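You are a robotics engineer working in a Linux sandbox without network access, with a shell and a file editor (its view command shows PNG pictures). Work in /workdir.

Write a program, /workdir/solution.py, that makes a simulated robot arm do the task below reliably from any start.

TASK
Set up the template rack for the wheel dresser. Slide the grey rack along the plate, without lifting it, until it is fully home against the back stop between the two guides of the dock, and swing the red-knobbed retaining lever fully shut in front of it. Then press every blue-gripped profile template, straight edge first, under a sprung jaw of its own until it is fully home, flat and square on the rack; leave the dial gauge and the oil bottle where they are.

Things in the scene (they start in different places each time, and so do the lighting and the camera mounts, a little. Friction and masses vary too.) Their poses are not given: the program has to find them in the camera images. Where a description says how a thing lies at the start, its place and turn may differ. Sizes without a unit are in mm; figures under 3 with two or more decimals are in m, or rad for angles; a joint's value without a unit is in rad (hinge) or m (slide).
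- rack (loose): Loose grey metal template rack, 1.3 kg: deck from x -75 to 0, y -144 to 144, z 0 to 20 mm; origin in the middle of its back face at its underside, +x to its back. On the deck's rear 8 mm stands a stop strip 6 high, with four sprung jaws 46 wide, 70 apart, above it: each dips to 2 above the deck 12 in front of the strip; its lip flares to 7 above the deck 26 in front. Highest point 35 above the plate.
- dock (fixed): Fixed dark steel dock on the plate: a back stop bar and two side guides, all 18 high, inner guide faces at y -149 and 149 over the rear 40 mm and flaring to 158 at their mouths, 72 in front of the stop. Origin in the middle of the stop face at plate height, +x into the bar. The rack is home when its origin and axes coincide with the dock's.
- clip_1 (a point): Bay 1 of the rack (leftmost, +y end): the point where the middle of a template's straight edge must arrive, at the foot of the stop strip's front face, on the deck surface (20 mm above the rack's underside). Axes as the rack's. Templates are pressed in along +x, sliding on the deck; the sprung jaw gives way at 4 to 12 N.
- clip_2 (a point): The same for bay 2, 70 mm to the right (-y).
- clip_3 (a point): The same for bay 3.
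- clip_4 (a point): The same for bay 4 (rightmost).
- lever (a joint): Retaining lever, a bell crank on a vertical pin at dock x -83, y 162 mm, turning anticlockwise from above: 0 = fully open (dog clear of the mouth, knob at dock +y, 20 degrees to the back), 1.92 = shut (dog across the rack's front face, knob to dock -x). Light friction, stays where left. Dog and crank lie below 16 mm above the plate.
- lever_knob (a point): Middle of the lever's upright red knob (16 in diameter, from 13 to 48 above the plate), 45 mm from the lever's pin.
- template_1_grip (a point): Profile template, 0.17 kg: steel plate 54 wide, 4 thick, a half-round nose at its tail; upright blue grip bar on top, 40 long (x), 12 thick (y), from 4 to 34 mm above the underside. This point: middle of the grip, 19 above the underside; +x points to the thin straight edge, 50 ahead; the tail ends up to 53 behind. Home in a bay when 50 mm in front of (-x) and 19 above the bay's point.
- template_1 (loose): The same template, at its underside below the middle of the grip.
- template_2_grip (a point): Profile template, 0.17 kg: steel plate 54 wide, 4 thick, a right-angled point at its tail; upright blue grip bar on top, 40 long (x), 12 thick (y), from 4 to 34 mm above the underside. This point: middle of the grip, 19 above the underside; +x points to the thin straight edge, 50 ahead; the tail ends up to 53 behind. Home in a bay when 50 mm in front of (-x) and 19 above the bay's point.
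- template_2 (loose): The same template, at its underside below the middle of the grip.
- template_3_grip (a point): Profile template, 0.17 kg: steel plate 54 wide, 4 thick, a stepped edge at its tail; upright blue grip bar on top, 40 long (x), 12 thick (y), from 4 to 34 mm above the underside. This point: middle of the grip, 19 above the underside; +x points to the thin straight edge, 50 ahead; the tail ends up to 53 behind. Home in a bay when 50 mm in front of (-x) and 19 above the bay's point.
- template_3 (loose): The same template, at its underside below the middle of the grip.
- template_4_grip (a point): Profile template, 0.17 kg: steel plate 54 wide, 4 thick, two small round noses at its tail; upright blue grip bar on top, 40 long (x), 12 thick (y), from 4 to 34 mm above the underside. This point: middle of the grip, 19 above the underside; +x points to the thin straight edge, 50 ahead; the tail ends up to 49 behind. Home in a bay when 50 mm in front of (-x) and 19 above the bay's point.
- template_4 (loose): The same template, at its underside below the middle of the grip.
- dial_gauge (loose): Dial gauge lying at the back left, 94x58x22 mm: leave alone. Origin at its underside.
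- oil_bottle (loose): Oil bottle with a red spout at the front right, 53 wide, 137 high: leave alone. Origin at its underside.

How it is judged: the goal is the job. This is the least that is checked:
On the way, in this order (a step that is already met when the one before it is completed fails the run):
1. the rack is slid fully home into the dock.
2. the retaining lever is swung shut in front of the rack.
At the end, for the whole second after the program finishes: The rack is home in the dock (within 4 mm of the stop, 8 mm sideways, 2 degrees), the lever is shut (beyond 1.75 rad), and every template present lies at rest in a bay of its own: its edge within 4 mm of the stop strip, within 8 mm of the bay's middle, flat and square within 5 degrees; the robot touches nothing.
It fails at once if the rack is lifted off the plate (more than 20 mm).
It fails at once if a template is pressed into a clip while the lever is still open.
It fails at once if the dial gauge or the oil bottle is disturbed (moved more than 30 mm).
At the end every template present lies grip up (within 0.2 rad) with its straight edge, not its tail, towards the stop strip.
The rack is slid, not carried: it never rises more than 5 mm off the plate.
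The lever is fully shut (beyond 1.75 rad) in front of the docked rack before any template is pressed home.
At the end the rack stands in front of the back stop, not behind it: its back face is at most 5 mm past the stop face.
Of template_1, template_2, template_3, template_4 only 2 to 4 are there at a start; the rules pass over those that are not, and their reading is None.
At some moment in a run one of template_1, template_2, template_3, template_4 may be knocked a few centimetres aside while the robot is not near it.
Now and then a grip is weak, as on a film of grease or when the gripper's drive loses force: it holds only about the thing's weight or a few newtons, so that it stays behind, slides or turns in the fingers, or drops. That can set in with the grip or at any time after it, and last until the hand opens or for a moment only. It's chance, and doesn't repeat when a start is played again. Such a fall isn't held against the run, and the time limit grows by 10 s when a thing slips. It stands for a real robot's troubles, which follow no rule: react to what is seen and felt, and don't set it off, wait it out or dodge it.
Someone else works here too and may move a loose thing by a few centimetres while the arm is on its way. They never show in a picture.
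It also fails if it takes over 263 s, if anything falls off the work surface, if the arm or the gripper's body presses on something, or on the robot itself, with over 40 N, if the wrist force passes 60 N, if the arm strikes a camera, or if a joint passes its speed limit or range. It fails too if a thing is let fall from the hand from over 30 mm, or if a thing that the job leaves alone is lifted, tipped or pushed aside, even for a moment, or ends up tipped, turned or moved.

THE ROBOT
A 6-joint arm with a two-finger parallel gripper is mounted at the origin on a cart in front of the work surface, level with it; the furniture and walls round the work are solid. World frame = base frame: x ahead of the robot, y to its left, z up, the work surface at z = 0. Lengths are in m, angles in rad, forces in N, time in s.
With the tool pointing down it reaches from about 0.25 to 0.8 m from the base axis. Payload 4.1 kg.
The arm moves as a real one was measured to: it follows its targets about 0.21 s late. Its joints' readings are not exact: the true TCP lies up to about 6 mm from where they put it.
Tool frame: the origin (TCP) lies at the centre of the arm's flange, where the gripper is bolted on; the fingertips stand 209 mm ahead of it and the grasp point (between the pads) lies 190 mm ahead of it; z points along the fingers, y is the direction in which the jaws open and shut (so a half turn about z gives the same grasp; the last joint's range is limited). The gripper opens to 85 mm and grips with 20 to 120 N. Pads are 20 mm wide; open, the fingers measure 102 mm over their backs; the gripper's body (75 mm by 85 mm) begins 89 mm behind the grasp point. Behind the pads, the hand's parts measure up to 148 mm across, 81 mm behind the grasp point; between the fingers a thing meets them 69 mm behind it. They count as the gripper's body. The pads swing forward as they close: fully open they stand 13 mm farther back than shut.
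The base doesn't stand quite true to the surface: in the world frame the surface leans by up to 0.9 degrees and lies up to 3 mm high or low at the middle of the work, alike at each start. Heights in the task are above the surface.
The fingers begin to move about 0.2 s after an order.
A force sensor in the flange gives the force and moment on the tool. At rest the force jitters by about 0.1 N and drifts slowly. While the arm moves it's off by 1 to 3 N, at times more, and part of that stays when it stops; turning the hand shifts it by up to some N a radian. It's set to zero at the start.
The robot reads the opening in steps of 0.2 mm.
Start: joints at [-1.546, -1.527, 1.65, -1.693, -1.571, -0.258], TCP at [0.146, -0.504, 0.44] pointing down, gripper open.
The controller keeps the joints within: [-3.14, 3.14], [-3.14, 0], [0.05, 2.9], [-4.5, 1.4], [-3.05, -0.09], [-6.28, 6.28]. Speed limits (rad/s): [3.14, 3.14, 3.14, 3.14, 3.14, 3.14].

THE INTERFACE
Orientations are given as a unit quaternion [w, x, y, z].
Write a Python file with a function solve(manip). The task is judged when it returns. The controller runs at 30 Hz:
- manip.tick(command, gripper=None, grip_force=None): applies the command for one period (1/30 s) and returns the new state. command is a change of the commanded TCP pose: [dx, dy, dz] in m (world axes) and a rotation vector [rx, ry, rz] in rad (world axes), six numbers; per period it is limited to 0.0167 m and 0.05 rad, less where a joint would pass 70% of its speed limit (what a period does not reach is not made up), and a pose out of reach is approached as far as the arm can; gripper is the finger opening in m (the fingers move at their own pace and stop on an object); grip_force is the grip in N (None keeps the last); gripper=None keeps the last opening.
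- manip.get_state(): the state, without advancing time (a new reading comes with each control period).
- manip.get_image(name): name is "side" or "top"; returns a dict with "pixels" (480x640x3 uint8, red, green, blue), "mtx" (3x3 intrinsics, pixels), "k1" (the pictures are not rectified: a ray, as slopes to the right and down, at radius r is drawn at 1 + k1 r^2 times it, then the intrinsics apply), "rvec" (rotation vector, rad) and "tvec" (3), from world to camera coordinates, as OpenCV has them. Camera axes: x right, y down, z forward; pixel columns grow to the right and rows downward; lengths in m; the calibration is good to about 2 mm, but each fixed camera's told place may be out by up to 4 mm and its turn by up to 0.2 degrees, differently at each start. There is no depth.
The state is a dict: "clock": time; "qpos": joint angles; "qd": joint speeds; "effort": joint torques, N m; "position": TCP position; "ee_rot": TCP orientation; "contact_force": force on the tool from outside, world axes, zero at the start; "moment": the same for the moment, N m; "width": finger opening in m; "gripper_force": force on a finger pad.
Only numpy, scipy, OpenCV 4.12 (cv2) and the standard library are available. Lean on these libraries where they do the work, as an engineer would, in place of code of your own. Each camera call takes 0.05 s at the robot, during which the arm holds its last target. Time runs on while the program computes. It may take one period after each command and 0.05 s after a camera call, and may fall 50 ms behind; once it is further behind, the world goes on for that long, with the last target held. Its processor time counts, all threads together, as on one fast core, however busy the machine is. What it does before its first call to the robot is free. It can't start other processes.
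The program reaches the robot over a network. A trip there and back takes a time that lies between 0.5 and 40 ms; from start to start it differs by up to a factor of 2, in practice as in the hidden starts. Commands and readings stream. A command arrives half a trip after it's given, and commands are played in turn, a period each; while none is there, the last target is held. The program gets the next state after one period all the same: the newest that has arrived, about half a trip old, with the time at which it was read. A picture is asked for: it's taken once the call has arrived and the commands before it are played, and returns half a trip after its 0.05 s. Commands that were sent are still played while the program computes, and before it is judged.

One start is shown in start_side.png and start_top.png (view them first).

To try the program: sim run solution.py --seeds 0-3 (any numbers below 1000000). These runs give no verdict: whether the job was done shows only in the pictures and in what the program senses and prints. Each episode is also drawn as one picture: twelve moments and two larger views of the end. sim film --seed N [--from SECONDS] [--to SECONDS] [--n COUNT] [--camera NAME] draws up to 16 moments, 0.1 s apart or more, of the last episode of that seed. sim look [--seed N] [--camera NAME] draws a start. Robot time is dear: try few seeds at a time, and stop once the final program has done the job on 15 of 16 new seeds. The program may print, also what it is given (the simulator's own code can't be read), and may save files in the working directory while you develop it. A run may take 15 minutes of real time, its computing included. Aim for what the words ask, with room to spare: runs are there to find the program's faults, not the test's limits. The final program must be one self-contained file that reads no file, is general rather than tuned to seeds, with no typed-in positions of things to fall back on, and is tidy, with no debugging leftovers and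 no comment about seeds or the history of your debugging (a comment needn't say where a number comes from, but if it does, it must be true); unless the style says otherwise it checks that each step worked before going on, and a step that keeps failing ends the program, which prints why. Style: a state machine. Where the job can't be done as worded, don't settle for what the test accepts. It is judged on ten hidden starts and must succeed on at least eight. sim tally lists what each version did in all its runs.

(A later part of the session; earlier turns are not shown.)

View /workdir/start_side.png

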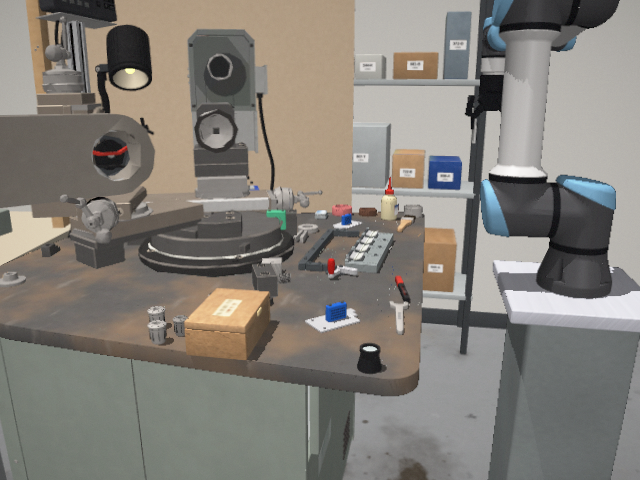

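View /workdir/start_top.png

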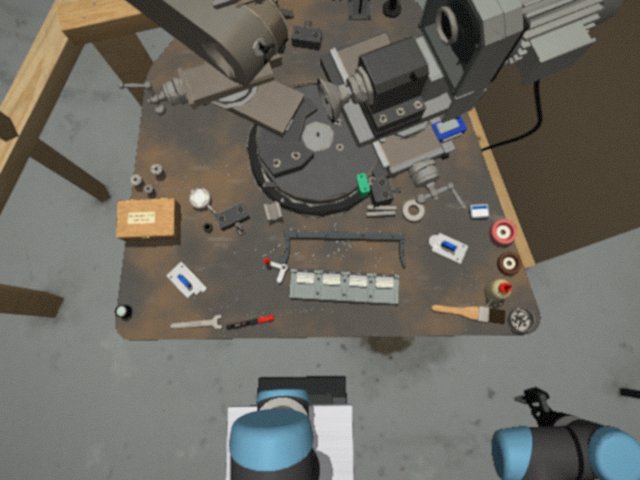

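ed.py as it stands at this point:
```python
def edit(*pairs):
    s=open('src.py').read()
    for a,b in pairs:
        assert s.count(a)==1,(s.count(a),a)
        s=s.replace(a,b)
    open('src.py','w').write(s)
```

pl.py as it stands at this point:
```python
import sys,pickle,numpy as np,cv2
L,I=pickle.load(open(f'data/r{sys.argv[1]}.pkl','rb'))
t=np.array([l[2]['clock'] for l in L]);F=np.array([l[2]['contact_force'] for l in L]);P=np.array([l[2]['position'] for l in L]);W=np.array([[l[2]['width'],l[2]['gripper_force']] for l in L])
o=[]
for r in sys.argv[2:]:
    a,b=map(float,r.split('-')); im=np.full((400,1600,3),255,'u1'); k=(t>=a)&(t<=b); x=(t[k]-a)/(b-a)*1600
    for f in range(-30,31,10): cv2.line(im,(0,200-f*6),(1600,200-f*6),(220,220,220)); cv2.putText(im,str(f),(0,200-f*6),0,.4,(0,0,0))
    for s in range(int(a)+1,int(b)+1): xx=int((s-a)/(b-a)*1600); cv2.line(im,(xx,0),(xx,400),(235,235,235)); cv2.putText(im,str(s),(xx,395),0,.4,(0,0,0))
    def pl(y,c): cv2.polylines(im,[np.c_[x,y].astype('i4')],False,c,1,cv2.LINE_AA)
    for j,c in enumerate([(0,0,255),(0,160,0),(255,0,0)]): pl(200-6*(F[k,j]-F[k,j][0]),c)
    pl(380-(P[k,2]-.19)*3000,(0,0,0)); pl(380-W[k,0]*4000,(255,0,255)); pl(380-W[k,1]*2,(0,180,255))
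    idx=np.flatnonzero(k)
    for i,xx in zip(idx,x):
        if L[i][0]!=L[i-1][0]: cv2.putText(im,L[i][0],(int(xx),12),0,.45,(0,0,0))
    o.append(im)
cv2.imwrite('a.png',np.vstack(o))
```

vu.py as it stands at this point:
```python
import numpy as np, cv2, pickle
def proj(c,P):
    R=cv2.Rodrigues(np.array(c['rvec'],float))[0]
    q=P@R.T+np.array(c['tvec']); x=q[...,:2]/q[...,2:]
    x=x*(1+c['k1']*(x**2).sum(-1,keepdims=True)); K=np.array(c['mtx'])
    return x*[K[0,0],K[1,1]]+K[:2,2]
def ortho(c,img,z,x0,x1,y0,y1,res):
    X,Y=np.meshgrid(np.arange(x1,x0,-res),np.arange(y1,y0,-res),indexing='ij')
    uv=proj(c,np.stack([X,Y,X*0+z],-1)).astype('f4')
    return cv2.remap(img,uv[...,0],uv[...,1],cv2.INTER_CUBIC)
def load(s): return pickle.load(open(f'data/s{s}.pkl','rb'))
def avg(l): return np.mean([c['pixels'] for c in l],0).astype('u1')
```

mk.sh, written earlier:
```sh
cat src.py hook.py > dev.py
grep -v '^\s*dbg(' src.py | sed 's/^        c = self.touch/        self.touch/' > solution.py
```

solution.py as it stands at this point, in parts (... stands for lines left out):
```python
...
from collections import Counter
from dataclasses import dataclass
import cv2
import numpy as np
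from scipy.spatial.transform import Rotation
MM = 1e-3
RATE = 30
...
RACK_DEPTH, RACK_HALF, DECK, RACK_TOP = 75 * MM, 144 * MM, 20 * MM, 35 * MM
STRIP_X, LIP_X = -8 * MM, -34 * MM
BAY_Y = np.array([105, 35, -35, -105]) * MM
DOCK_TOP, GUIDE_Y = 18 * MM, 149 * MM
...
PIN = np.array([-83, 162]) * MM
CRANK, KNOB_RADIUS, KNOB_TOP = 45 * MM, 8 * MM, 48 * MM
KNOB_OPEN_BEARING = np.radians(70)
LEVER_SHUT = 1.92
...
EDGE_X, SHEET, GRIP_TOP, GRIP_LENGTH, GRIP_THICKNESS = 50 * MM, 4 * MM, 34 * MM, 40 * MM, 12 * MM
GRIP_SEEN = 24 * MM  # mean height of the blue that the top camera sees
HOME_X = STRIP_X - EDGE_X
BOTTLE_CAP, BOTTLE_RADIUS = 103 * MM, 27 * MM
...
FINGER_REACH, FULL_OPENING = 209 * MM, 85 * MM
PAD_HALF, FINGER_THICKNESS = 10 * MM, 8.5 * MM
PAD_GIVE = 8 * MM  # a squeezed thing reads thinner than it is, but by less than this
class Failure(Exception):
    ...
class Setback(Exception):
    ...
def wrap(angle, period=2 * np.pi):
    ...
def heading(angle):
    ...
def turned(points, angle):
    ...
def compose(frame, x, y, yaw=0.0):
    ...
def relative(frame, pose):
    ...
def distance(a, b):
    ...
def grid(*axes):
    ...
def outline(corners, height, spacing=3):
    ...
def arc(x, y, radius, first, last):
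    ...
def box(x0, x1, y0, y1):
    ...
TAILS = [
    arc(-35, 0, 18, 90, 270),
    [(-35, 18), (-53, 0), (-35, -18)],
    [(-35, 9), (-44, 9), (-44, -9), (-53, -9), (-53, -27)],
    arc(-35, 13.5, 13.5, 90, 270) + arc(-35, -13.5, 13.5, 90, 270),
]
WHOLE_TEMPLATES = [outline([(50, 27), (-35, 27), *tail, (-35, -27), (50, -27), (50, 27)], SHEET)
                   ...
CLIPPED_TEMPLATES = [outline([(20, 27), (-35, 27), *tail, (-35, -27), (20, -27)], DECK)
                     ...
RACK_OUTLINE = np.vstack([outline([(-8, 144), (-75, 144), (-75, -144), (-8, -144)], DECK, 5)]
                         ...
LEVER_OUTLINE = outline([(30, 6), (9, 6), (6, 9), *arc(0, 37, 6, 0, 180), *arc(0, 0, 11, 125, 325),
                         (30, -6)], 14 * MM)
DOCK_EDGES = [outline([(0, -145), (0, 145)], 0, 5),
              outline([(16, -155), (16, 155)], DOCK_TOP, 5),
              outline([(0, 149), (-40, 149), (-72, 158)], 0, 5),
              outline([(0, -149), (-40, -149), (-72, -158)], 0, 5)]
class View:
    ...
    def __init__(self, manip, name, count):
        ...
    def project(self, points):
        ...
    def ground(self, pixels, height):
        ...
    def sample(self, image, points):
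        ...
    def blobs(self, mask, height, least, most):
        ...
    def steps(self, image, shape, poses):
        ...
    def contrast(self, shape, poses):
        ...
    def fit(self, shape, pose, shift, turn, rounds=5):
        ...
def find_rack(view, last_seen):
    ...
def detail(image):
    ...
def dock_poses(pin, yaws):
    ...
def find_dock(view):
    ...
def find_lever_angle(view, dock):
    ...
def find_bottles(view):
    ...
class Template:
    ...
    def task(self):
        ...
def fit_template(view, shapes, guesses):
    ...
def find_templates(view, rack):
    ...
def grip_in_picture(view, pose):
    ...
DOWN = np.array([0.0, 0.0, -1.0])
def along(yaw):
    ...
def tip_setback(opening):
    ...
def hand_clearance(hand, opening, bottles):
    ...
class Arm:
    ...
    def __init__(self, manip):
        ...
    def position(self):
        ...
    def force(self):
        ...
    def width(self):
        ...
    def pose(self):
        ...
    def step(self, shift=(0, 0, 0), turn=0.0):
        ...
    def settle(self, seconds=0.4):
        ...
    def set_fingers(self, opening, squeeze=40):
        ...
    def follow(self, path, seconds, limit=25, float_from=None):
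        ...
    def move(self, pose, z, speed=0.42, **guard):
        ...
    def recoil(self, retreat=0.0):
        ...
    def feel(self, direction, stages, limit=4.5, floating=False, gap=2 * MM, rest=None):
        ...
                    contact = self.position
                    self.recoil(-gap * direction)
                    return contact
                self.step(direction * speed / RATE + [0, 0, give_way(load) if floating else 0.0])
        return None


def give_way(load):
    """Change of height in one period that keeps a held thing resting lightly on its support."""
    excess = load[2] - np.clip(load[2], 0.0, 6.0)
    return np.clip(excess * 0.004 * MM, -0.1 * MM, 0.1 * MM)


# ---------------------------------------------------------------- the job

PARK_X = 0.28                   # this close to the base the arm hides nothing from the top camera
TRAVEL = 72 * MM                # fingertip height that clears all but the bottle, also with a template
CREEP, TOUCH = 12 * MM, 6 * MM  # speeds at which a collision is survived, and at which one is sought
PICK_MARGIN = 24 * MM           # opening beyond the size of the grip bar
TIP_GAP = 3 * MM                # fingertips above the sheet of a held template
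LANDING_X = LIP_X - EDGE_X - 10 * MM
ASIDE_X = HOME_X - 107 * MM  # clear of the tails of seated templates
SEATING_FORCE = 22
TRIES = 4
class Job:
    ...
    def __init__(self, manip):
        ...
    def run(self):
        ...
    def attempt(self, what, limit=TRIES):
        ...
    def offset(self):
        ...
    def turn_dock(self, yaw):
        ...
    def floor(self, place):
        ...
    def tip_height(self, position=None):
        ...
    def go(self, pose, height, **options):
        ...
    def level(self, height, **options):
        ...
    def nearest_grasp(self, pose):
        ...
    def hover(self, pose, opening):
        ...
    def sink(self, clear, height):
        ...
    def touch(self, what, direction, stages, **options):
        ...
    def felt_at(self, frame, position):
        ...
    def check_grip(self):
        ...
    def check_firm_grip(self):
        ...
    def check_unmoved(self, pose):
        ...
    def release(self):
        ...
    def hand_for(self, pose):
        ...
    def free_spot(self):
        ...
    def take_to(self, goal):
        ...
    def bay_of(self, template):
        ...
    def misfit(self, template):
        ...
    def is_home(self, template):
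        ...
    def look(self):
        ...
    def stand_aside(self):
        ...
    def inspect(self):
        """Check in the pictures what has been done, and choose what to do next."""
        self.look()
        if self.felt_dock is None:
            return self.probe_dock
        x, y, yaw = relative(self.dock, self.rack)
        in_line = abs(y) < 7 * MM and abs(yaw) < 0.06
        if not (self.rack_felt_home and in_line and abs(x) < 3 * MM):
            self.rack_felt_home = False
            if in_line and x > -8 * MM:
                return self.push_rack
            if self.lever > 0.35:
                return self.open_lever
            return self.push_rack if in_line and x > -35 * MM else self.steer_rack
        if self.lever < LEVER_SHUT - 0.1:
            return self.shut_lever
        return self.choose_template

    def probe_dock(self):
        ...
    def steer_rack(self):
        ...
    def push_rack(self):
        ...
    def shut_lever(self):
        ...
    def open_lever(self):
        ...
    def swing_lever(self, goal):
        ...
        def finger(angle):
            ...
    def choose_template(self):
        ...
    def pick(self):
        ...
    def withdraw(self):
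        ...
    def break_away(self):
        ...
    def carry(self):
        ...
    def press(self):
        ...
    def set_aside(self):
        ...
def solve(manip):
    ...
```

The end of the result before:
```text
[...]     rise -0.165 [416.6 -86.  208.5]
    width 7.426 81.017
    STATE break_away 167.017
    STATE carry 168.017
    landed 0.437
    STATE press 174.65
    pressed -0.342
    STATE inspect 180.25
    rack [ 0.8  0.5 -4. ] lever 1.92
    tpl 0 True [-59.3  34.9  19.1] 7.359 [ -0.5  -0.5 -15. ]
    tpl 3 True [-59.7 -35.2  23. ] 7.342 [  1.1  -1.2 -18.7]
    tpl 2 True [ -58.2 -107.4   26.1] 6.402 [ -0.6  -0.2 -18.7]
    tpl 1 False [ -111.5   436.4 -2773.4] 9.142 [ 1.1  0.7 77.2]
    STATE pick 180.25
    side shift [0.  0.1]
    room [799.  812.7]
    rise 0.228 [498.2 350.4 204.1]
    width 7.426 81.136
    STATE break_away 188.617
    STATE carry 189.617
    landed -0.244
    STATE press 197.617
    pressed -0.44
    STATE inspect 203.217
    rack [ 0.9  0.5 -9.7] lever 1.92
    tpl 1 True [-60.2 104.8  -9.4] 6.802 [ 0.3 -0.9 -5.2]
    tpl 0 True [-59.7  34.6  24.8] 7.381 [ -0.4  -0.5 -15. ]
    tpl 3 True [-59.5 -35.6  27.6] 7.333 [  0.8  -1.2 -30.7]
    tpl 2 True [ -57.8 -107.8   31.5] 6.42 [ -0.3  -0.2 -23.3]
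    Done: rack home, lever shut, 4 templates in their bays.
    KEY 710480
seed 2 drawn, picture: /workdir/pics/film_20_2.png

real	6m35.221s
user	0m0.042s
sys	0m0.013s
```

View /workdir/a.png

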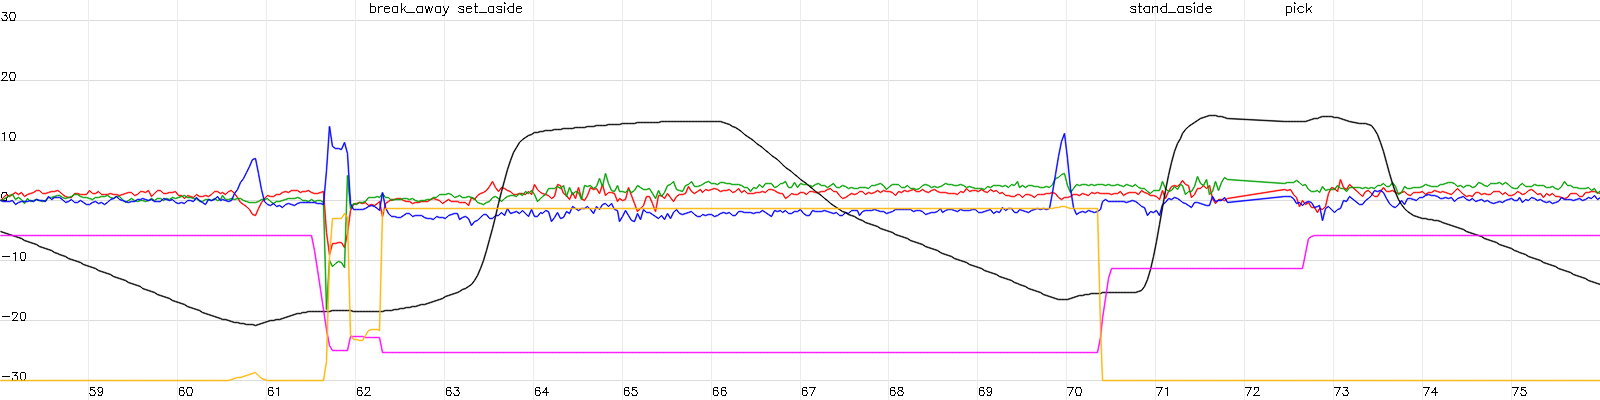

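```bash
cd /workdir; python3 - <<'E'
from ed import edit
edit(('''        if self.lever < LEVER_SHUT - 0.1:''','''        self.rack = compose(self.dock, 0, y)  # against the stop, only its sideways place is free
        if self.lever < LEVER_SHUT - 0.1:'''))
E
sh mk.sh; cat dev.py - > inj.py <<'E'
def steer_rack(self):
    self.template=[t for t in self.templates if t.kind==0][0]; return self.pick
def set_aside(self):
    self.level(TRAVEL,speed=.15); self.arm.settle(); print('lifted',self.arm.width)
Job.steer_rack=steer_rack; Job.set_aside=Job.carry=set_aside
E
sim run inj.py --seeds 2 | grep -v tpl; python3 pl.py 710480 26-40
```

View /workdir/a.png

```text
seed 2: ran (33.69 s, 0.31 s of it while the program computed)
  peaks (forces smoothed over 0.04 s; joint_speed as a share of its limit): {'wrist_N': 23.05, 'joint_speed': 0.35}; upsets: ['template_1 was moved 19 mm at 5.6 s']
  printed:
    STATE inspect 0.0
    rack [ -88.   -13.4 -124.3] lever 0.061
    STATE probe_dock 0.0
    probe 0.299 0.003 [-7.   0.6] [[ 572.6   33.4  203.1] [ 558.2 -216.2  205.6]]
    STATE inspect 22.642
    rack [ -88.6  -13.4 -127.7] lever 0.058
    STATE steer_rack 22.642
    STATE pick 22.642
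    side shift [0.1 0.2]
    room [687.7 717.9]
    rise 4.367 [560.3 228.3 208.6]
    width 10.27 29.805
    STATE break_away 30.425
    STATE set_aside 31.425
    lifted 0.006952
    KEY 710480
seed 2 drawn, picture: /workdir/pics/film_21_2.png
1 run
```

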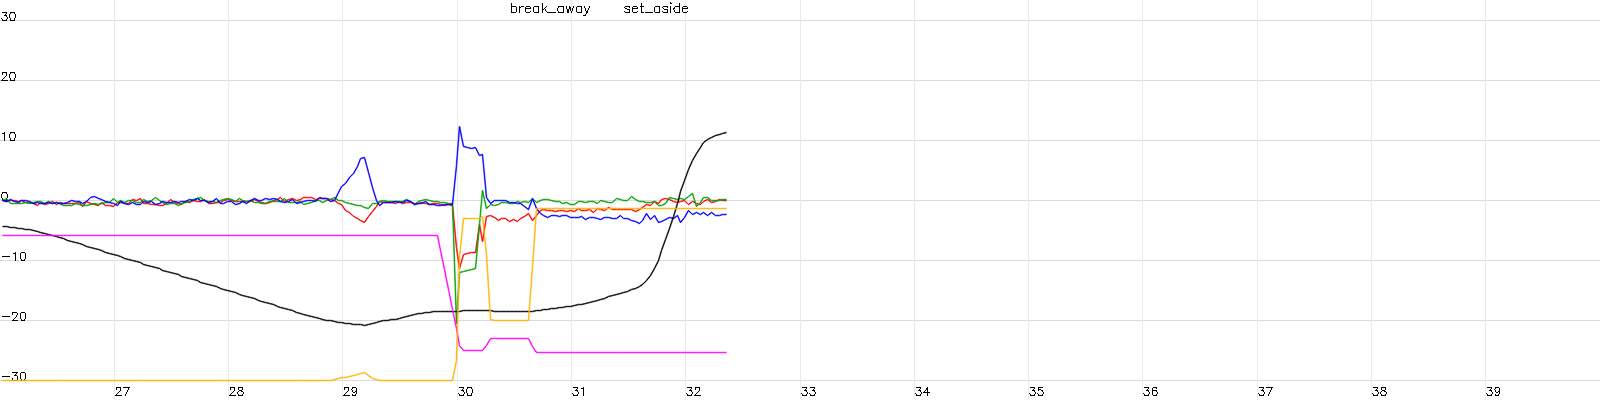

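```bash
cd /workdir; for i in 1 2; do sim run inj.py --seeds 2 > r.log; grep -E 'seed|peaks|width|caught|lifted| s, ' r.log; grep -q caught r.log && break; done; python3 pl.py 710480 26-40
```

```bash
cd /workdir; sed -n '/^class Job/,$p' solution.py; awk 'length>120' solution.py
```

```text
seed 2: ran (212.47 s, 3.52 s of it while the program computed)
  peaks (forces smoothed over 0.04 s; joint_speed as a share of its limit): {'wrist_N': 40.48, 'joint_speed': 0.35}; upsets: ['template_1 was moved 19 mm at 5.7 s']
    width 7.426 80.711
    caught 31.008
    caught 31.875
    caught 32.642
    caught 33.408
    35 s, break_away: the template is caught on something
    width 7.426 80.72
    caught 43.617
    caught 44.483
    caught 45.25
    caught 46.017
    47 s, break_away: the template is caught on something
    width 7.426 80.665
    caught 56.208
    caught 57.075
    caught 57.842
    caught 58.608
    60 s, break_away: the template is caught on something
    width 7.426 80.734
    caught 68.808
    caught 69.675
    caught 70.475
    caught 71.242
    72 s, break_away: the template is caught on something
    width 7.426 80.755
    caught 81.475
    caught 82.342
    caught 83.108
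    caught 83.875
    85 s, break_away: the template is caught on something
    width 7.426 80.728
    caught 94.158
    caught 95.025
    caught 95.792
    caught 96.558
    98 s, break_away: the template is caught on something
    width 7.426 80.757
    caught 106.8
    caught 107.667
    caught 108.433
    caught 109.2
    110 s, break_away: the template is caught on something
    width 7.426 80.722
    caught 119.458
    caught 120.325
    caught 121.092
    caught 121.858
    123 s, break_away: the template is caught on something
    width 7.426 80.722
    caught 132.1
    caught 132.967
    caught 133.733
    caught 134.5
    136 s, break_away: the template is caught on something
    width 7.426 80.76
    caught 144.733
    caught 145.6
    caught 146.367
    caught 147.133
    148 s, break_away: the template is caught on something
    width 7.426 80.7
    caught 157.342
    caught 158.208
    caught 158.975
    caught 159.742
    161 s, break_away: the template is caught on something
    width 7.426 80.701
    caught 169.908
    caught 170.775
    caught 171.542
    caught 172.308
    173 s, break_away: the template is caught on something
    width 7.426 80.692
    caught 182.65
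    caught 183.517
    caught 184.283
    caught 185.05
    186 s, break_away: the template is caught on something
    width 7.426 80.697
    caught 195.167
    caught 196.033
    caught 196.8
    caught 197.567
    199 s, break_away: the template is caught on something
    width 7.426 80.666
    caught 207.708
    caught 208.575
    lifted 0.00711
seed 2 drawn, picture: /workdir/pics/film_22_2.png
```

```text
class Job:
    """The state machine: every state is a method that returns the next state, or None at the end.

    Poses are as the top camera sees them; `self.offset` takes them to the arm's readings.
    """

    def __init__(self, manip):
        self.manip = manip
        self.arm = Arm(manip)
        self.floor_touches = []
        self.tries = Counter()
        self.trouble = "it had no effect"
        self.dock = self.felt_dock = self.rack = self.lever = self.side_view = None
        self.bottles, self.templates, self.first_seen, self.count = [], [], {}, 0
        self.rack_felt_home = self.just_pushed = self.holding = self.held_square = False
        self.template = self.bay = self.doubted = self.own_place = self.free_force = None
        self.grasp_turn = self.grasp_width = 0.0

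    def run(self):
        state = self.inspect
        while state:
            try:
                state = state()
            except Setback as setback:
                self.trouble = str(setback)
                print(f"{self.arm.state['clock']:.0f} s, {state.__name__}: {setback}")
                self.attempt("recovering", 4 * TRIES)
                state = self.set_aside if self.holding else self.stand_aside

    # ------------------------------------------------------------ helpers

    def attempt(self, what, limit=TRIES):
        self.tries[what] += 1
        if self.tries[what] > limit:
            raise Failure(f"{what} failed {limit} times; last trouble: {self.trouble}")

    @property
    def offset(self):
        return np.zeros(3) if self.felt_dock is None else self.felt_dock - self.dock

    def turn_dock(self, yaw):
        """Adopt a better measure of the dock's turn than its dim edges give."""
        self.dock = dock_poses(compose(self.dock, *PIN), [yaw])[0]

    def floor(self, place):
        """TCP height at which the shut fingertips meet the plate, from a plane through the touches."""
        if not self.floor_touches:
            return FINGER_REACH
        middle = np.mean(self.floor_touches, axis=0)
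        spread = self.floor_touches - middle
        slope = np.linalg.solve(spread[:, :2].T @ spread[:, :2] + 0.02 ** 2 * np.eye(2),
                                spread[:, :2].T @ spread[:, 2])
        return middle[2] + slope @ (place[:2] - middle[:2])

    def tip_height(self, position=None):
        position = self.arm.target if position is None else position
        return position[2] - self.floor(position) + tip_setback(self.arm.opening)

    def go(self, pose, height, **options):
        """Move the fingertips to a height above a pose; the yaw is taken as it is."""
        pose = pose + self.offset
        self.arm.move(pose, self.floor(pose) + height - tip_setback(self.arm.opening), **options)

    def level(self, height, **options):
        self.go(self.arm.pose - self.offset, height, **options)

    def nearest_grasp(self, pose):
        """The pose or its half turn, whichever the wrist reaches sooner without winding up."""
        yaws = wrap(pose[2], np.pi) + np.array([-np.pi, 0, np.pi])
        return np.r_[pose[:2], yaws[np.argmin(np.abs(yaws - self.arm.pose[2]) + 0.3 * np.abs(yaws))]]

    def hover(self, pose, opening):
        """Bring the hand above a pose; returns how far the hand is turned against it."""
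        hand = self.nearest_grasp(pose)
        self.arm.opening = opening
        self.go(hand, TRAVEL)
        return hand[2] - pose[2]

    def sink(self, clear, height):
        """Lower the fingertips briskly to `clear`, then warily to `height`."""
        self.level(clear)
        if self.arm.feel(DOWN, [(clear - height, CREEP)], 6) is not None:
            raise Setback("the fingers came down on something")

    def touch(self, what, direction, stages, **options):
        contact = self.arm.feel(direction, stages, **options)
        if contact is None:
            raise Setback(f"did not feel {what}")
        return contact

    def felt_at(self, frame, position):
        """A TCP position in the frame of something the camera saw."""
        return relative(frame, np.r_[position[:2], 0] - self.offset)

    def check_grip(self):
        if not -PAD_GIVE < self.arm.width - self.grasp_width < 2 * MM:
            self.holding = False
            self.arm.set_fingers(min(self.arm.width + PICK_MARGIN, FULL_OPENING))
            raise Setback("the grip bar is not between the pads")

    def check_firm_grip(self):
        self.check_grip()
        if self.arm.state["gripper_force"] < self.arm.squeeze / 3:
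            raise Setback("the grip has gone weak")

    def check_unmoved(self, pose):
        """With the hand hiding a template from above, let the side camera tell if it is still there."""
        if self.doubted is not None and distance(pose, self.doubted) < 3 * MM:
            return
        self.arm.settle(0.2)
        before, now = (grip_in_picture(view, pose) for view in (self.side_view, View(self.manip, "side", 1)))
        if distance(before, now) > 1.5:
            self.doubted = pose
            raise Setback("the template seems to have been moved")

    def release(self):
        self.arm.set_fingers(self.grasp_width + 16 * MM)
        self.holding = False

    def hand_for(self, pose):
        """Pose of the hand that puts the held template at `pose`."""
        yaw = self.arm.pose[2] + wrap(pose[2] + self.grasp_turn - self.arm.pose[2])
        return np.r_[pose[:2], yaw if abs(yaw) < 5 else wrap(yaw)]

    def free_spot(self):
        """Pose of the hand that lays the held template crosswise where the rack has left the plate bare."""
        others = [t.pose for t in self.templates if t is not self.template and not t.clipped]
        hands = [self.hand_for(compose(self.dock, ASIDE_X, y * MM, yaw))
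                 for y in (0, -60, 60) for yaw in (np.pi / 2, -np.pi / 2)]
        hands.sort(key=lambda hand: abs(hand[2]))
        return max(hands, key=lambda hand: min([0.12] + [distance(hand, other) for other in others]))

    def take_to(self, goal):
        """Move the raised template, first far enough from the bottle to be turned."""
        for bottle in self.bottles:
            hand = self.arm.pose - self.offset
            gap, wanted = distance(hand, bottle), BOTTLE_RADIUS + 75 * MM
            if gap < wanted:
                self.go(np.r_[bottle[:2] + (hand - bottle)[:2] * wanted / gap, hand[2]], TRAVEL)
        self.go(goal, TRAVEL)

    def bay_of(self, template):
        return int(np.argmin(np.abs(BAY_Y - relative(self.rack, template.pose)[1])))

    def misfit(self, template):
        """How far a template is from home in its nearest bay, as shares of what is accepted."""
        home = compose(self.rack, HOME_X, BAY_Y[self.bay_of(template)])
        return np.abs(relative(home, template.pose)) / [3.2 * MM, 4 * MM, np.radians(4)]

    def is_home(self, template):
        return template.clipped and template.flat and self.misfit(template).max() < 1

    def look(self):
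        view = View(self.manip, "top", 4)
        self.side_view = View(self.manip, "side", 1)
        if self.dock is None:
            self.dock = find_dock(view)
        self.rack = find_rack(view, self.rack)
        if self.just_pushed and abs(self.rack[2] - self.felt_dock[2]) < 0.025:
            self.turn_dock(self.rack[2])
        self.just_pushed = False
        self.lever = find_lever_angle(view, self.dock)
        self.bottles = find_bottles(view) or self.bottles
        self.templates = find_templates(view, self.rack)
        self.first_seen = {t.kind: t.pose for t in self.templates} | self.first_seen
        self.count = max(self.count, len(self.templates), 2)

    # ------------------------------------------------------------ states

    def stand_aside(self):
        """Rise and draw back out of the top camera's way."""
        if self.tip_height() < TRAVEL - MM:
            self.level(TRAVEL, limit=45)
        _, y, yaw = self.arm.pose
        self.arm.move([PARK_X, np.clip(y, -0.2, 0.3), yaw], self.arm.target[2])
        self.arm.settle(0.2)
        return self.inspect

    def inspect(self):
        """Check in the pictures what has been done, and choose what to do next."""
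        self.look()
        if self.felt_dock is None:
            return self.probe_dock
        x, y, yaw = relative(self.dock, self.rack)
        in_line = abs(y) < 7 * MM and abs(yaw) < 0.06
        if not (self.rack_felt_home and in_line and abs(x) < 3 * MM):
            self.rack_felt_home = False
            if in_line and x > -8 * MM:
                return self.push_rack
            if self.lever > 0.35:
                return self.open_lever
            return self.push_rack if in_line and x > -35 * MM else self.steer_rack
        self.rack = compose(self.dock, 0, y)  # against the stop, only its sideways place is free
        if self.lever < LEVER_SHUT - 0.1:
            return self.shut_lever
        return self.choose_template

    def probe_dock(self):
        """Touch the plate, the stop and both guides, to learn where the arm finds the dock."""
        self.attempt("probing the dock")
        self.floor_touches = []
        stops, guides = [], []
        for side in (1, -1):
            place = compose(self.dock, -25 * MM, side * (GUIDE_Y - 24 * MM))
            if not self.floor_touches:
                turn = self.hover(place, 0.0)
                self.sink(RACK_TOP + 8 * MM, 9 * MM)
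            else:
                self.go(place + [0, 0, turn], 7 * MM, speed=0.25)
            self.floor_touches.append(self.touch("the plate", DOWN, [(22 * MM, TOUCH)]))
            self.level(7 * MM)
            stops.append(self.touch("the stop", along(self.dock[2]), [(32 * MM, CREEP)]))
            guides.append(self.touch("a guide", side * along(self.dock[2] + np.pi / 2), [(32 * MM, CREEP)]))
        dx, dy, _ = stops[0] - stops[1]
        yaw = np.arctan2(-dx, dy)
        span = distance(*guides) + 2 * FINGER_THICKNESS
        felt = np.array([turned(np.mean(stops, axis=0)[:2], -yaw)[0] + PAD_HALF,
                         turned(np.mean(guides, axis=0)[:2], -yaw)[1]])
        if abs(span - 2 * GUIDE_Y) > 6 * MM or abs(yaw - self.dock[2]) > 0.05:
            raise Setback("the dock does not feel as it looks")
        self.felt_dock = np.r_[turned(felt, yaw), yaw]
        self.turn_dock(yaw)
        return self.stand_aside

    def steer_rack(self):
        """Pinch the rack from front to back, line it up with the dock and slide it between the guides."""
        self.attempt("steering the rack")
        turn = np.pi / 2 + self.hover(compose(self.rack, -RACK_DEPTH / 2, 0, np.pi / 2), FULL_OPENING)
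        self.sink(RACK_TOP + 4 * MM, 11 * MM)
        free = self.arm.settle(0.2)
        try:
            self.arm.set_fingers(RACK_DEPTH - 8 * MM, 35)
            if abs(self.arm.width - RACK_DEPTH) > 4 * MM:
                raise Setback("the rack is not between the pads")
            x = relative(self.dock, self.rack)[0]
            for stop in (x - 5 * MM, -24 * MM):
                hand = compose(self.dock, stop - RACK_DEPTH / 2, 0, turn) + self.offset
                self.arm.move(hand, self.arm.target[2], speed=0.04, limit=38, float_from=free)
            self.arm.settle(0.2)
        finally:
            self.arm.set_fingers(FULL_OPENING)
        return self.stand_aside

    def push_rack(self):
        """Push on the middle of the rack's front face until it stands against the stop."""
        self.attempt("pushing the rack home")
        gap = 8 * MM
        self.hover(compose(self.rack, -RACK_DEPTH - PAD_HALF - gap, 0), 0.0)
        self.sink(DECK + 6 * MM, 8 * MM)
        travel = gap - relative(self.dock, self.rack)[0]
        contact = self.touch("the rack meet the stop", along(self.dock[2]),
                             [(travel - 4 * MM, 2 * CREEP), (16 * MM, TOUCH)], limit=SEATING_FORCE)
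        short = -self.felt_at(self.dock, contact)[0] - PAD_HALF - RACK_DEPTH
        if short > 1 * MM:
            raise Setback(f"the rack stuck {short / MM:.0f} mm short of the stop")
        self.rack_felt_home = self.just_pushed = True
        return self.stand_aside

    def shut_lever(self):
        self.attempt("shutting the lever")
        return self.swing_lever(LEVER_SHUT)

    def open_lever(self):
        """Clear the mouth of the dock for a rack that is not home."""
        self.attempt("opening the lever")
        return self.swing_lever(0.0)

    def swing_lever(self, goal):
        """Push the knob round with the back of a finger until the lever meets its end stop."""
        sense = np.sign(goal - self.lever)
        behind = sense * (KNOB_RADIUS + FINGER_THICKNESS)
        pin = compose(self.dock, *PIN, KNOB_OPEN_BEARING)
        crowded = any(distance(t.pose, pin) < CRANK + 35 * MM for t in self.templates if not t.clipped)

        def finger(angle):
            return compose(pin + [0, 0, angle], CRANK, -behind)

        first, last = self.lever - sense * 0.17, goal - sense * 0.1
        turn = self.hover(finger(first), 0.0)
        self.sink(KNOB_TOP + 4 * MM, GRIP_TOP + 3 * MM if crowded else 27 * MM)
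        z = self.arm.target[2]
        self.arm.follow(lambda u: np.insert(finger(first + u * (last - first)) + self.offset + [0, 0, turn], 2, z),
                        0.5 + 1.6 * abs(last - first))
        self.touch("the lever's end stop", sense * along(finger(goal)[2] + np.pi / 2), [(14 * MM, TOUCH)], limit=10)
        return self.stand_aside

    def choose_template(self):
        """Pick the next template and a bay for it, so that none is carried over another's bay."""
        waiting = [t for t in self.templates if not self.is_home(t)]
        if not waiting:
            if len(self.templates) < self.count:
                self.attempt("finding all templates")
                raise Setback("a template is not to be seen")
            print(f"Done: rack home, lever shut, {self.count} templates in their bays.")
            return None
        self.template = min(waiting, key=lambda t: (self.tries[t.task] >= TRIES, not t.clipped,
                                                    distance(t.pose, self.rack)))
        self.attempt(self.template.task, 2 * TRIES)
        taken = {self.bay_of(t) for t in self.templates if t.clipped and t is not self.template}
        free = [bay for bay in range(len(BAY_Y)) if bay not in taken]
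        y = relative(self.rack, self.template.pose)[1]
        if abs(y) < RACK_HALF:
            self.bay = min(free, key=lambda bay: abs(BAY_Y[bay] - y))
        else:
            same_side = sum(relative(self.rack, t.pose)[1] * y > 0 for t in waiting)
            self.bay = (free if y > 0 else free[::-1])[min(same_side, len(free)) - 1]
        return self.pick

    def pick(self):
        """Feel for the template's sheet with the open fingers, rise a little and grip the bar.

        Where the bottle leaves the hand no room, the bar is taken by its ends instead.
        """
        template = self.template
        grasps = [(0.0, GRIP_THICKNESS), (np.pi / 2, GRIP_LENGTH)]
        room = [hand_clearance(template.pose + [0, 0, turn], width + PICK_MARGIN, self.bottles)
                for turn, width in grasps]
        if max(room) < 0:
            raise Setback("the oil bottle is in the hand's way")
        by_ends = bool(room[0] < min(7 * MM, room[1]))
        turn, self.grasp_width = grasps[by_ends]
        self.grasp_turn = turn + self.hover(template.pose + [0, 0, turn], self.grasp_width + PICK_MARGIN)

        x, y, _ = relative(self.rack, template.pose)
        on_plate = template.flat and (abs(y) > RACK_HALF + 40 * MM or x < -RACK_DEPTH - 60 * MM)
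        if on_plate:
            self.check_unmoved(template.pose)

        clear = GRIP_TOP + (6 * MM if on_plate else DECK + 10 * MM)
        self.level(clear)
        brisk = GRIP_TOP - 4 * MM if on_plate else GRIP_TOP
        contact = self.touch("the template", DOWN, [(brisk, CREEP), (clear - brisk + 10 * MM, TOUCH)])
        rise = self.tip_height(contact) - SHEET - (DECK if template.clipped else 0)
        if rise > GRIP_TOP - 10 * MM and template.flat and (on_plate or template.clipped):
            raise Setback("a finger came down on the grip bar")
        swing = tip_setback(self.arm.opening) - tip_setback(self.grasp_width)
        self.arm.move(self.arm.pose, contact[2] + TIP_GAP + swing)
        self.free_force = self.arm.settle(0.1)
        self.arm.set_fingers(self.grasp_width - GRIP_THICKNESS, 80)
        self.check_grip()
        self.holding, self.own_place = True, None

        self.held_square = template.flat and not by_ends and rise < 3.5 * MM
        if template.clipped:
            return self.press if self.held_square and self.misfit(template)[1:].max() < 1 else self.withdraw
        if self.held_square and on_plate:
            self.own_place = self.arm.pose
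            if abs(rise) < 2 * MM:
                self.floor_touches.append(np.r_[contact[:2], self.floor(contact) + rise])
        return self.break_away

    def withdraw(self):
        """Draw a badly seated template out from under the jaws."""
        x = relative(self.rack, self.template.pose)[0]
        self.arm.feel(-along(self.rack[2]), [(x - LANDING_X + 10 * MM, 2 * CREEP)], 30, floating=True, gap=0)
        return self.break_away

    def break_away(self):
        """Lift the first millimetres by feel; slide a template that is caught towards bare plate."""
        bare = self.first_seen[self.template.kind]
        if distance(bare, self.template.pose) < 5 * MM:
            bare = compose(self.dock, ASIDE_X, 0)
        way_out = np.r_[bare[:2] - self.template.pose[:2], 0] / distance(bare, self.template.pose)
        for _ in range(TRIES):
            if self.arm.feel(-DOWN, [(3 * MM, TOUCH), (6 * MM, CREEP)], 8, gap=0, rest=self.free_force) is None:
                return self.carry if self.held_square else self.set_aside
            self.held_square, self.own_place = False, None
            self.arm.feel(way_out, [(10 * MM, CREEP)], 22, floating=True, gap=0, rest=self.free_force)
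        self.release()
        raise Setback("the template is caught on something")

    def carry(self):
        """Bring the template in front of its jaw and lower it until it meets the deck."""
        self.check_firm_grip()
        self.level(TRAVEL, speed=0.15)
        self.check_firm_grip()
        self.take_to(self.hand_for(compose(self.rack, LANDING_X, BAY_Y[self.bay])))
        self.check_firm_grip()
        landed = DECK + SHEET + TIP_GAP
        self.level(landed + 6 * MM, speed=0.025, limit=8)
        contact = self.arm.feel(DOWN, [(12 * MM, TOUCH)])
        self.check_grip()
        if contact is None or abs(self.tip_height(contact) - landed) > 3 * MM:
            raise Setback("the template has shifted in the fingers")
        self.arm.move(self.arm.pose, contact[2] + 0.3 * MM)
        return self.press

    def press(self):
        """Slide the template under the jaw until the stop strip holds it, and let go."""
        travel = HOME_X - self.felt_at(self.rack, self.arm.target)[0]
        contact = self.arm.feel(along(self.rack[2] + self.offset[2]),
                                [(travel - 6 * MM, 1.5 * CREEP), (17 * MM, TOUCH)],
                                SEATING_FORCE, floating=True, gap=0)
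        self.release()
        if contact is None:
            raise Setback("the fingers slid along the grip bar")
        return self.stand_aside

    def set_aside(self):
        """Lay a template that is not held well back down, or in front of the rack, to take it anew."""
        self.attempt("laying a template aside", 2 * TRIES)
        if self.own_place is None or distance(self.own_place, self.arm.pose) > MM:
            self.level(TRAVEL, speed=0.15)
            self.check_grip()
            self.take_to(self.free_spot())
            self.check_grip()
        marks = np.minimum(self.tip_height(), [np.inf, 42 * MM, 12 * MM, -12 * MM])
        self.touch("the plate", DOWN, zip(-np.diff(marks), (2 * CREEP, CREEP, TOUCH)))
        self.release()
        return self.stand_aside


def solve(manip):
    cv2.setNumThreads(1)
    try:
        Job(manip).run()
    except Failure as failure:
        print(f"Giving up: {failure}")
```

```bash
cd /workdir; python3 - <<'E'
from vu import *
np.set_printoptions(suppress=True,precision=2,linewidth=200)
L,I=pickle.load(open('data/r710480.pkl','rb'))
for i,l in enumerate(L):
    s=l[2]
    if (29.8<s['clock']<32.8 and i%3==0) or (206.5<s['clock']<210 and i%3==0): print(l[0],round(s['clock'],2),s['position']*1e3,s['contact_force'],s['moment'],round(s['width']*1e3,1),round(s['gripper_force']))
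E
grep -E 'tpl 0|rise' r.log | sed -n '1,12p;26,40p'
```

```text
pick 29.81 [560.25 228.26 212.47] [-0.5   1.18  0.03] [-0.02  0.   -0.02] 36.0 0
pick 29.91 [560.26 228.26 212.76] [-0.63  1.17 -0.36] [-0.02  0.01 -0.01] 36.0 0
pick 30.01 [560.25 228.26 212.88] [-0.69  1.25 -0.11] [-0.02  0.01 -0.01] 22.6 0
pick 30.11 [560.19 227.6  212.86] [-10.54  -9.54  12.46] [-3.52  2.77  0.42] 8.5 61
pick 30.21 [560.18 227.6  213.1 ] [-8.08 -9.45  8.72] [-3.5   2.28  0.4 ] 7.4 81
pick 30.31 [560.19 227.59 213.1 ] [-7.99 -9.74  8.72] [-3.48  2.25  0.38] 7.4 81
break_away 30.41 [560.18 227.59 213.1 ] [-8.11 -9.39  8.89] [-3.48  2.25  0.38] 7.4 81
break_away 30.51 [560.19 227.59 213.12] [-7.59 -9.38  7.75] [-3.45  2.09  0.41] 7.4 81
break_away 30.61 [560.22 227.57 213.24] [-4.25 -8.73  3.06] [-3.29  1.25  0.42] 7.4 80
break_away 30.71 [560.26 227.55 213.42] [-0.25 -8.11 -3.34] [-3.04  0.12  0.41] 7.4 79
break_away 30.81 [560.34 227.51 213.65] [  5.26  -7.16 -10.87] [-2.75 -1.24  0.42] 7.4 79
break_away 30.91 [560.45 227.35 213.74] [  6.33  -6.25 -11.7 ] [-2.4  -1.52  0.42] 7.4 79
break_away 31.01 [560.39 227.22 213.51] [ 1.6  -5.25 -4.52] [-2.16 -0.34  0.42] 7.4 79
break_away 31.11 [560.33 227.16 213.42] [ 0.1  -5.03 -2.05] [-2.05  0.11  0.43] 7.4 80
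break_away 31.21 [560.09 227.26 213.39] [ 3.62 -5.33 -4.41] [-2.12 -0.97  0.43] 7.4 79
break_away 31.31 [559.69 227.37 213.37] [ 12.27  -6.24 -10.49] [-2.39 -3.36  0.45] 7.4 79
break_away 31.41 [559.16 227.54 213.35] [ 22.33  -7.32 -17.92] [-2.76 -6.24  0.46] 7.4 78
break_away 31.51 [558.64 227.69 213.3 ] [ 31.3   -8.33 -24.  ] [-3.05 -8.76  0.47] 7.4 78
break_away 31.61 [559.01 227.34 213.23] [ 20.31  -5.36 -15.38] [-2.23 -5.69  0.44] 7.4 79
break_away 31.71 [559.35 227.14 213.25] [ 14.22  -3.83 -10.24] [-1.8  -3.96  0.45] 7.4 79
break_away 31.81 [559.49 227.01 213.26] [11.56 -2.43 -8.09] [-1.45 -3.21  0.44] 7.4 80
break_away 31.91 [559.54 226.93 213.25] [10.29 -1.37 -7.5 ] [-1.25 -2.92  0.45] 7.4 80
break_away 32.01 [559.52 226.91 213.26] [11.   -1.28 -7.81] [-1.21 -3.1   0.46] 7.4 80
break_away 32.11 [559.23 227.05 213.24] [ 16.91  -2.19 -12.25] [-1.32 -4.73  0.47] 7.4 79
break_away 32.21 [558.78 227.19 213.22] [ 25.72  -3.23 -18.65] [-1.66 -7.29  0.46] 7.4 79
break_away 32.31 [558.54 227.17 213.16] [ 27.9   -2.72 -19.62] [-1.59 -7.86  0.47] 7.4 79
break_away 32.41 [558.98 226.95 213.18] [ 18.76  -1.47 -13.26] [-1.12 -5.39  0.44] 7.4 79
break_away 32.51 [559.25 226.83 213.21] [ 14.35  -0.71 -10.55] [-0.89 -4.22  0.45] 7.4 79
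break_away 32.61 [559.37 226.76 213.22] [12.36  0.18 -8.91] [-0.67 -3.65  0.45] 7.4 80
break_away 32.71 [559.42 226.71 213.23] [11.64  0.52 -8.3 ] [-0.56 -3.44  0.44] 7.4 80
pick 206.57 [560.32 228.21 212.95] [ 0.13  2.19 -0.  ] [-0.03  0.02 -0.01] 36.0 0
pick 206.68 [560.32 228.2  213.07] [-0.04  1.78  0.19] [-0.04  0.01 -0.01] 22.6 0
pick 206.78 [560.25 227.54 213.05] [-10.64  -9.36  13.07] [-3.61  2.81  0.45] 8.5 61
pick 206.88 [560.24 227.53 213.27] [-8.06 -9.58  9.39] [-3.6   2.33  0.45] 7.4 81
pick 206.97 [560.25 227.52 213.29] [-8.16 -9.51  9.3 ] [-3.58  2.31  0.44] 7.4 81
break_away 207.07 [560.25 227.52 213.29] [-7.86 -9.5   9.3 ] [-3.58  2.31  0.43] 7.4 81
break_away 207.18 [560.25 227.52 213.3 ] [-7.4  -9.19  8.58] [-3.55  2.14  0.45] 7.4 81
break_away 207.28 [560.28 227.51 213.43] [-4.27 -8.83  4.02] [-3.38  1.3   0.46] 7.4 80
break_away 207.38 [560.32 227.49 213.61] [ 0.28 -8.07 -2.67] [-3.16  0.19  0.47] 7.4 79
break_away 207.47 [560.41 227.44 213.83] [  5.23  -7.19 -10.26] [-2.86 -1.17  0.46] 7.4 79
break_away 207.57 [560.5  227.38 214.05] [  9.38  -6.08 -15.93] [-2.55 -2.27  0.48] 7.4 78
break_away 207.68 [560.47 227.21 213.81] [ 3.49 -4.28 -7.58] [-2.12 -0.87  0.47] 7.4 79
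break_away 207.78 [560.4  227.11 213.68] [ 1.07 -3.92 -3.28] [-1.97 -0.15  0.46] 7.4 80
break_away 207.88 [560.26 227.14 213.63] [ 2.65 -3.84 -3.72] [-2.   -0.59  0.48] 7.4 80
break_away 207.97 [559.89 227.27 213.6 ] [ 9.38 -5.03 -8.68] [-2.16 -2.6   0.48] 7.4 79
break_away 208.07 [559.4  227.42 213.58] [ 19.37  -6.26 -16.17] [-2.51 -5.38  0.48] 7.4 78
break_away 208.18 [558.83 227.59 213.53] [ 29.85  -7.57 -23.17] [-2.9  -8.35  0.51] 7.4 78
break_away 208.28 [558.89 227.38 213.45] [ 24.44  -5.39 -17.92] [-2.36 -6.79  0.49] 7.3 79
break_away 208.38 [559.28 227.13 213.45] [ 16.15  -3.58 -11.88] [-1.79 -4.57  0.5 ] 7.3 79
break_away 208.47 [559.48 227.   213.45] [12.78 -2.03 -9.37] [-1.46 -3.59  0.49] 7.3 80
break_away 208.57 [559.55 226.9  213.45] [11.52 -1.55 -7.97] [-1.2  -3.19  0.49] 7.3 80
break_away 208.68 [559.55 226.86 213.46] [10.95 -1.06 -7.52] [-1.09 -3.08  0.49] 7.3 80
break_away 208.78 [559.35 226.97 213.44] [ 15.18  -1.29 -10.64] [-1.16 -4.24  0.49] 7.3 79
break_away 208.88 [558.95 227.08 213.43] [ 23.21  -2.17 -16.75] [-1.45 -6.59  0.5 ] 7.3 79
break_away 208.97 [558.47 227.23 213.38] [ 31.77  -3.54 -22.95] [-1.75 -8.96  0.52] 7.3 78
break_away 209.07 [558.21 227.   213.33] [-6.43  3.24  8.51] [ 0.11  1.81 -0.43] 7.3 82
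break_away 209.18 [557.93 227.48 213.26] [-18.75   2.1   15.04] [-0.28  5.42  0.  ] 7.1 86
break_away 209.28 [557.64 227.64 213.36] [-29.67   2.09  21.4 ] [-0.18  8.53  0.01] 7.1 87
break_away 209.38 [557.5  227.74 213.57] [-30.7    2.46  19.47] [0.03 8.94 0.04] 7.1 87
break_away 209.47 [557.51 227.75 213.86] [-27.43   3.27  14.83] [0.26 8.2  0.07] 7.1 86
break_away 209.57 [557.56 227.72 214.16] [-24.53   3.61   9.83] [0.38 7.43 0.07] 7.1 86
break_away 209.68 [557.62 227.67 214.49] [-20.95   4.09   4.77] [0.52 6.47 0.09] 7.1 85
break_away 209.78 [557.7  227.6  214.88] [-16.78   4.34  -1.33] [0.63 5.42 0.1 ] 7.1 85
break_away 209.88 [557.77 227.52 215.53] [-13.58   4.22  -5.53] [0.69 4.72 0.08] 7.1 84
break_away 209.97 [557.79 227.46 216.5 ] [-14.44   3.48  -5.33] [0.53 4.73 0.06] 7.1 84
    tpl 0 False [-12.6 340.5 103.4] 8.338 [   -1.1    -0.3 -3101.8]
    tpl 0 False [  5.5 335.5  80.9] 7.941 [    1.6    -0.2 -3085.3]
    rise 4.381 [560.3 228.3 208.7]
    tpl 0 False [  5.6 335.4  80.9] 8.041 [    1.4    -0.  -3085.3]
    rise 4.377 [560.4 228.1 208.7]
    tpl 0 False [  5.6 335.5  78.4] 8.032 [    1.3    -0.1 -3094.3]
    rise 4.534 [560.4 228.2 208.8]
    tpl 0 False [  5.3 335.6  82.8] 8.053 [    1.1    -0.1 -3081.6]
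    rise 4.382 [560.3 228.1 208.7]
    tpl 0 False [  6.  335.6  82.9] 8.023 [    1.5    -0.3 -3089.8]
    rise 4.376 [560.4 228.3 208.7]
    tpl 0 False [  5.2 335.6  81.5] 8.038 [    1.6    -0.2 -3085.3]
    tpl 0 False [  5.6 335.6  78.4] 8.042 [    1.3    -0.1 -3094.3]
    rise 4.397 [560.4 228.2 208.7]
    tpl 0 False [  5.5 335.4  80.9] 8.018 [    1.6    -0.  -3085.3]
    rise 4.549 [560.2 228.1 208.8]
    tpl 0 False [  5.6 335.6  78.4] 8.031 [    1.3    -0.1 -3094.3]
    rise 4.561 [560.4 228.2 208.8]
```

```bash
cd /workdir; python3 - <<'E'
from ed import edit
edit(('''

def give_way(load):''','''
    def work_loose(self, direction, rest, travel=10 * MM, cycles=3, period=2.0):
        """Pull a held thing along `direction` with a set force while twisting it and rocking it up and down."""
        start = self.position
        phases = np.linspace(0, 2 * np.pi, round(period * RATE) + 1)
        for _ in range(cycles):
            for phase, twist in zip(phases, np.diff(0.07 * np.sin(phases))):
                loose = (self.position - start) @ direction > travel
                effort = 0 if loose else 22 * direction + 20 * np.cos(phase) * DOWN
                self.step(0.007 * MM * (effort + self.force - rest), twist)
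            if loose:
                break


def give_way(load):'''),
("            self.arm.feel(way_out, [(10 * MM, CREEP)], 22, floating=True, gap=0, rest=self.free_force)\n","            self.arm.work_loose(way_out, self.free_force)\n"),
("        for _ in range(TRIES):\n            if self.arm.feel(-DOWN","        for _ in range(2):\n            if self.arm.feel(-DOWN"),
("slide a template that is caught towards","work a template that is caught out towards"),
)
E
sh mk.sh; cat > inj_tail.py <<'E'
def probe_dock(self):
    self.floor_touches=[np.array([.5726,.0334,.2031]),np.array([.5582,-.2162,.2056])]
    self.felt_dock=self.dock+[-.007,.0006,.003]
    self.hover(compose(self.dock,-.025,.125),0.); self.sink(.043,.012); return self.stand_aside
def steer_rack(self):
    self.attempt('x',2)
    self.template=[t for t in self.templates if t.kind==0][0]; return self.pick
def set_aside(self):
    self.level(TRAVEL,speed=.15); self.arm.settle(); print('lifted',self.arm.width)
Job.probe_dock=probe_dock;Job.steer_rack=steer_rack; Job.set_aside=Job.carry=set_aside
E
cat dev.py inj_tail.py > inj.py; for i in 1 2 3 4; do sim run inj.py --seeds 2 > r.log; grep -E 'ran|stopped|peaks|rise|width|caught|lifted| s, |Error' r.log; grep -q caught r.log && break; done; python3 pl.py 710480 12-36
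```

View /workdir/a.png

```text
seed 2: ran (22.93 s, 0.32 s of it while the program computed)
  peaks (forces smoothed over 0.04 s; joint_speed as a share of its limit): {'wrist_N': 51.83, 'joint_speed': 0.35}; upsets: ['template_1 was moved 19 mm at 4.7 s']
    rise 4.382 [560.8 228.3 208.6]
    width 7.426 80.739
    caught 15.667
    lifted 0.0074259999999999994
```

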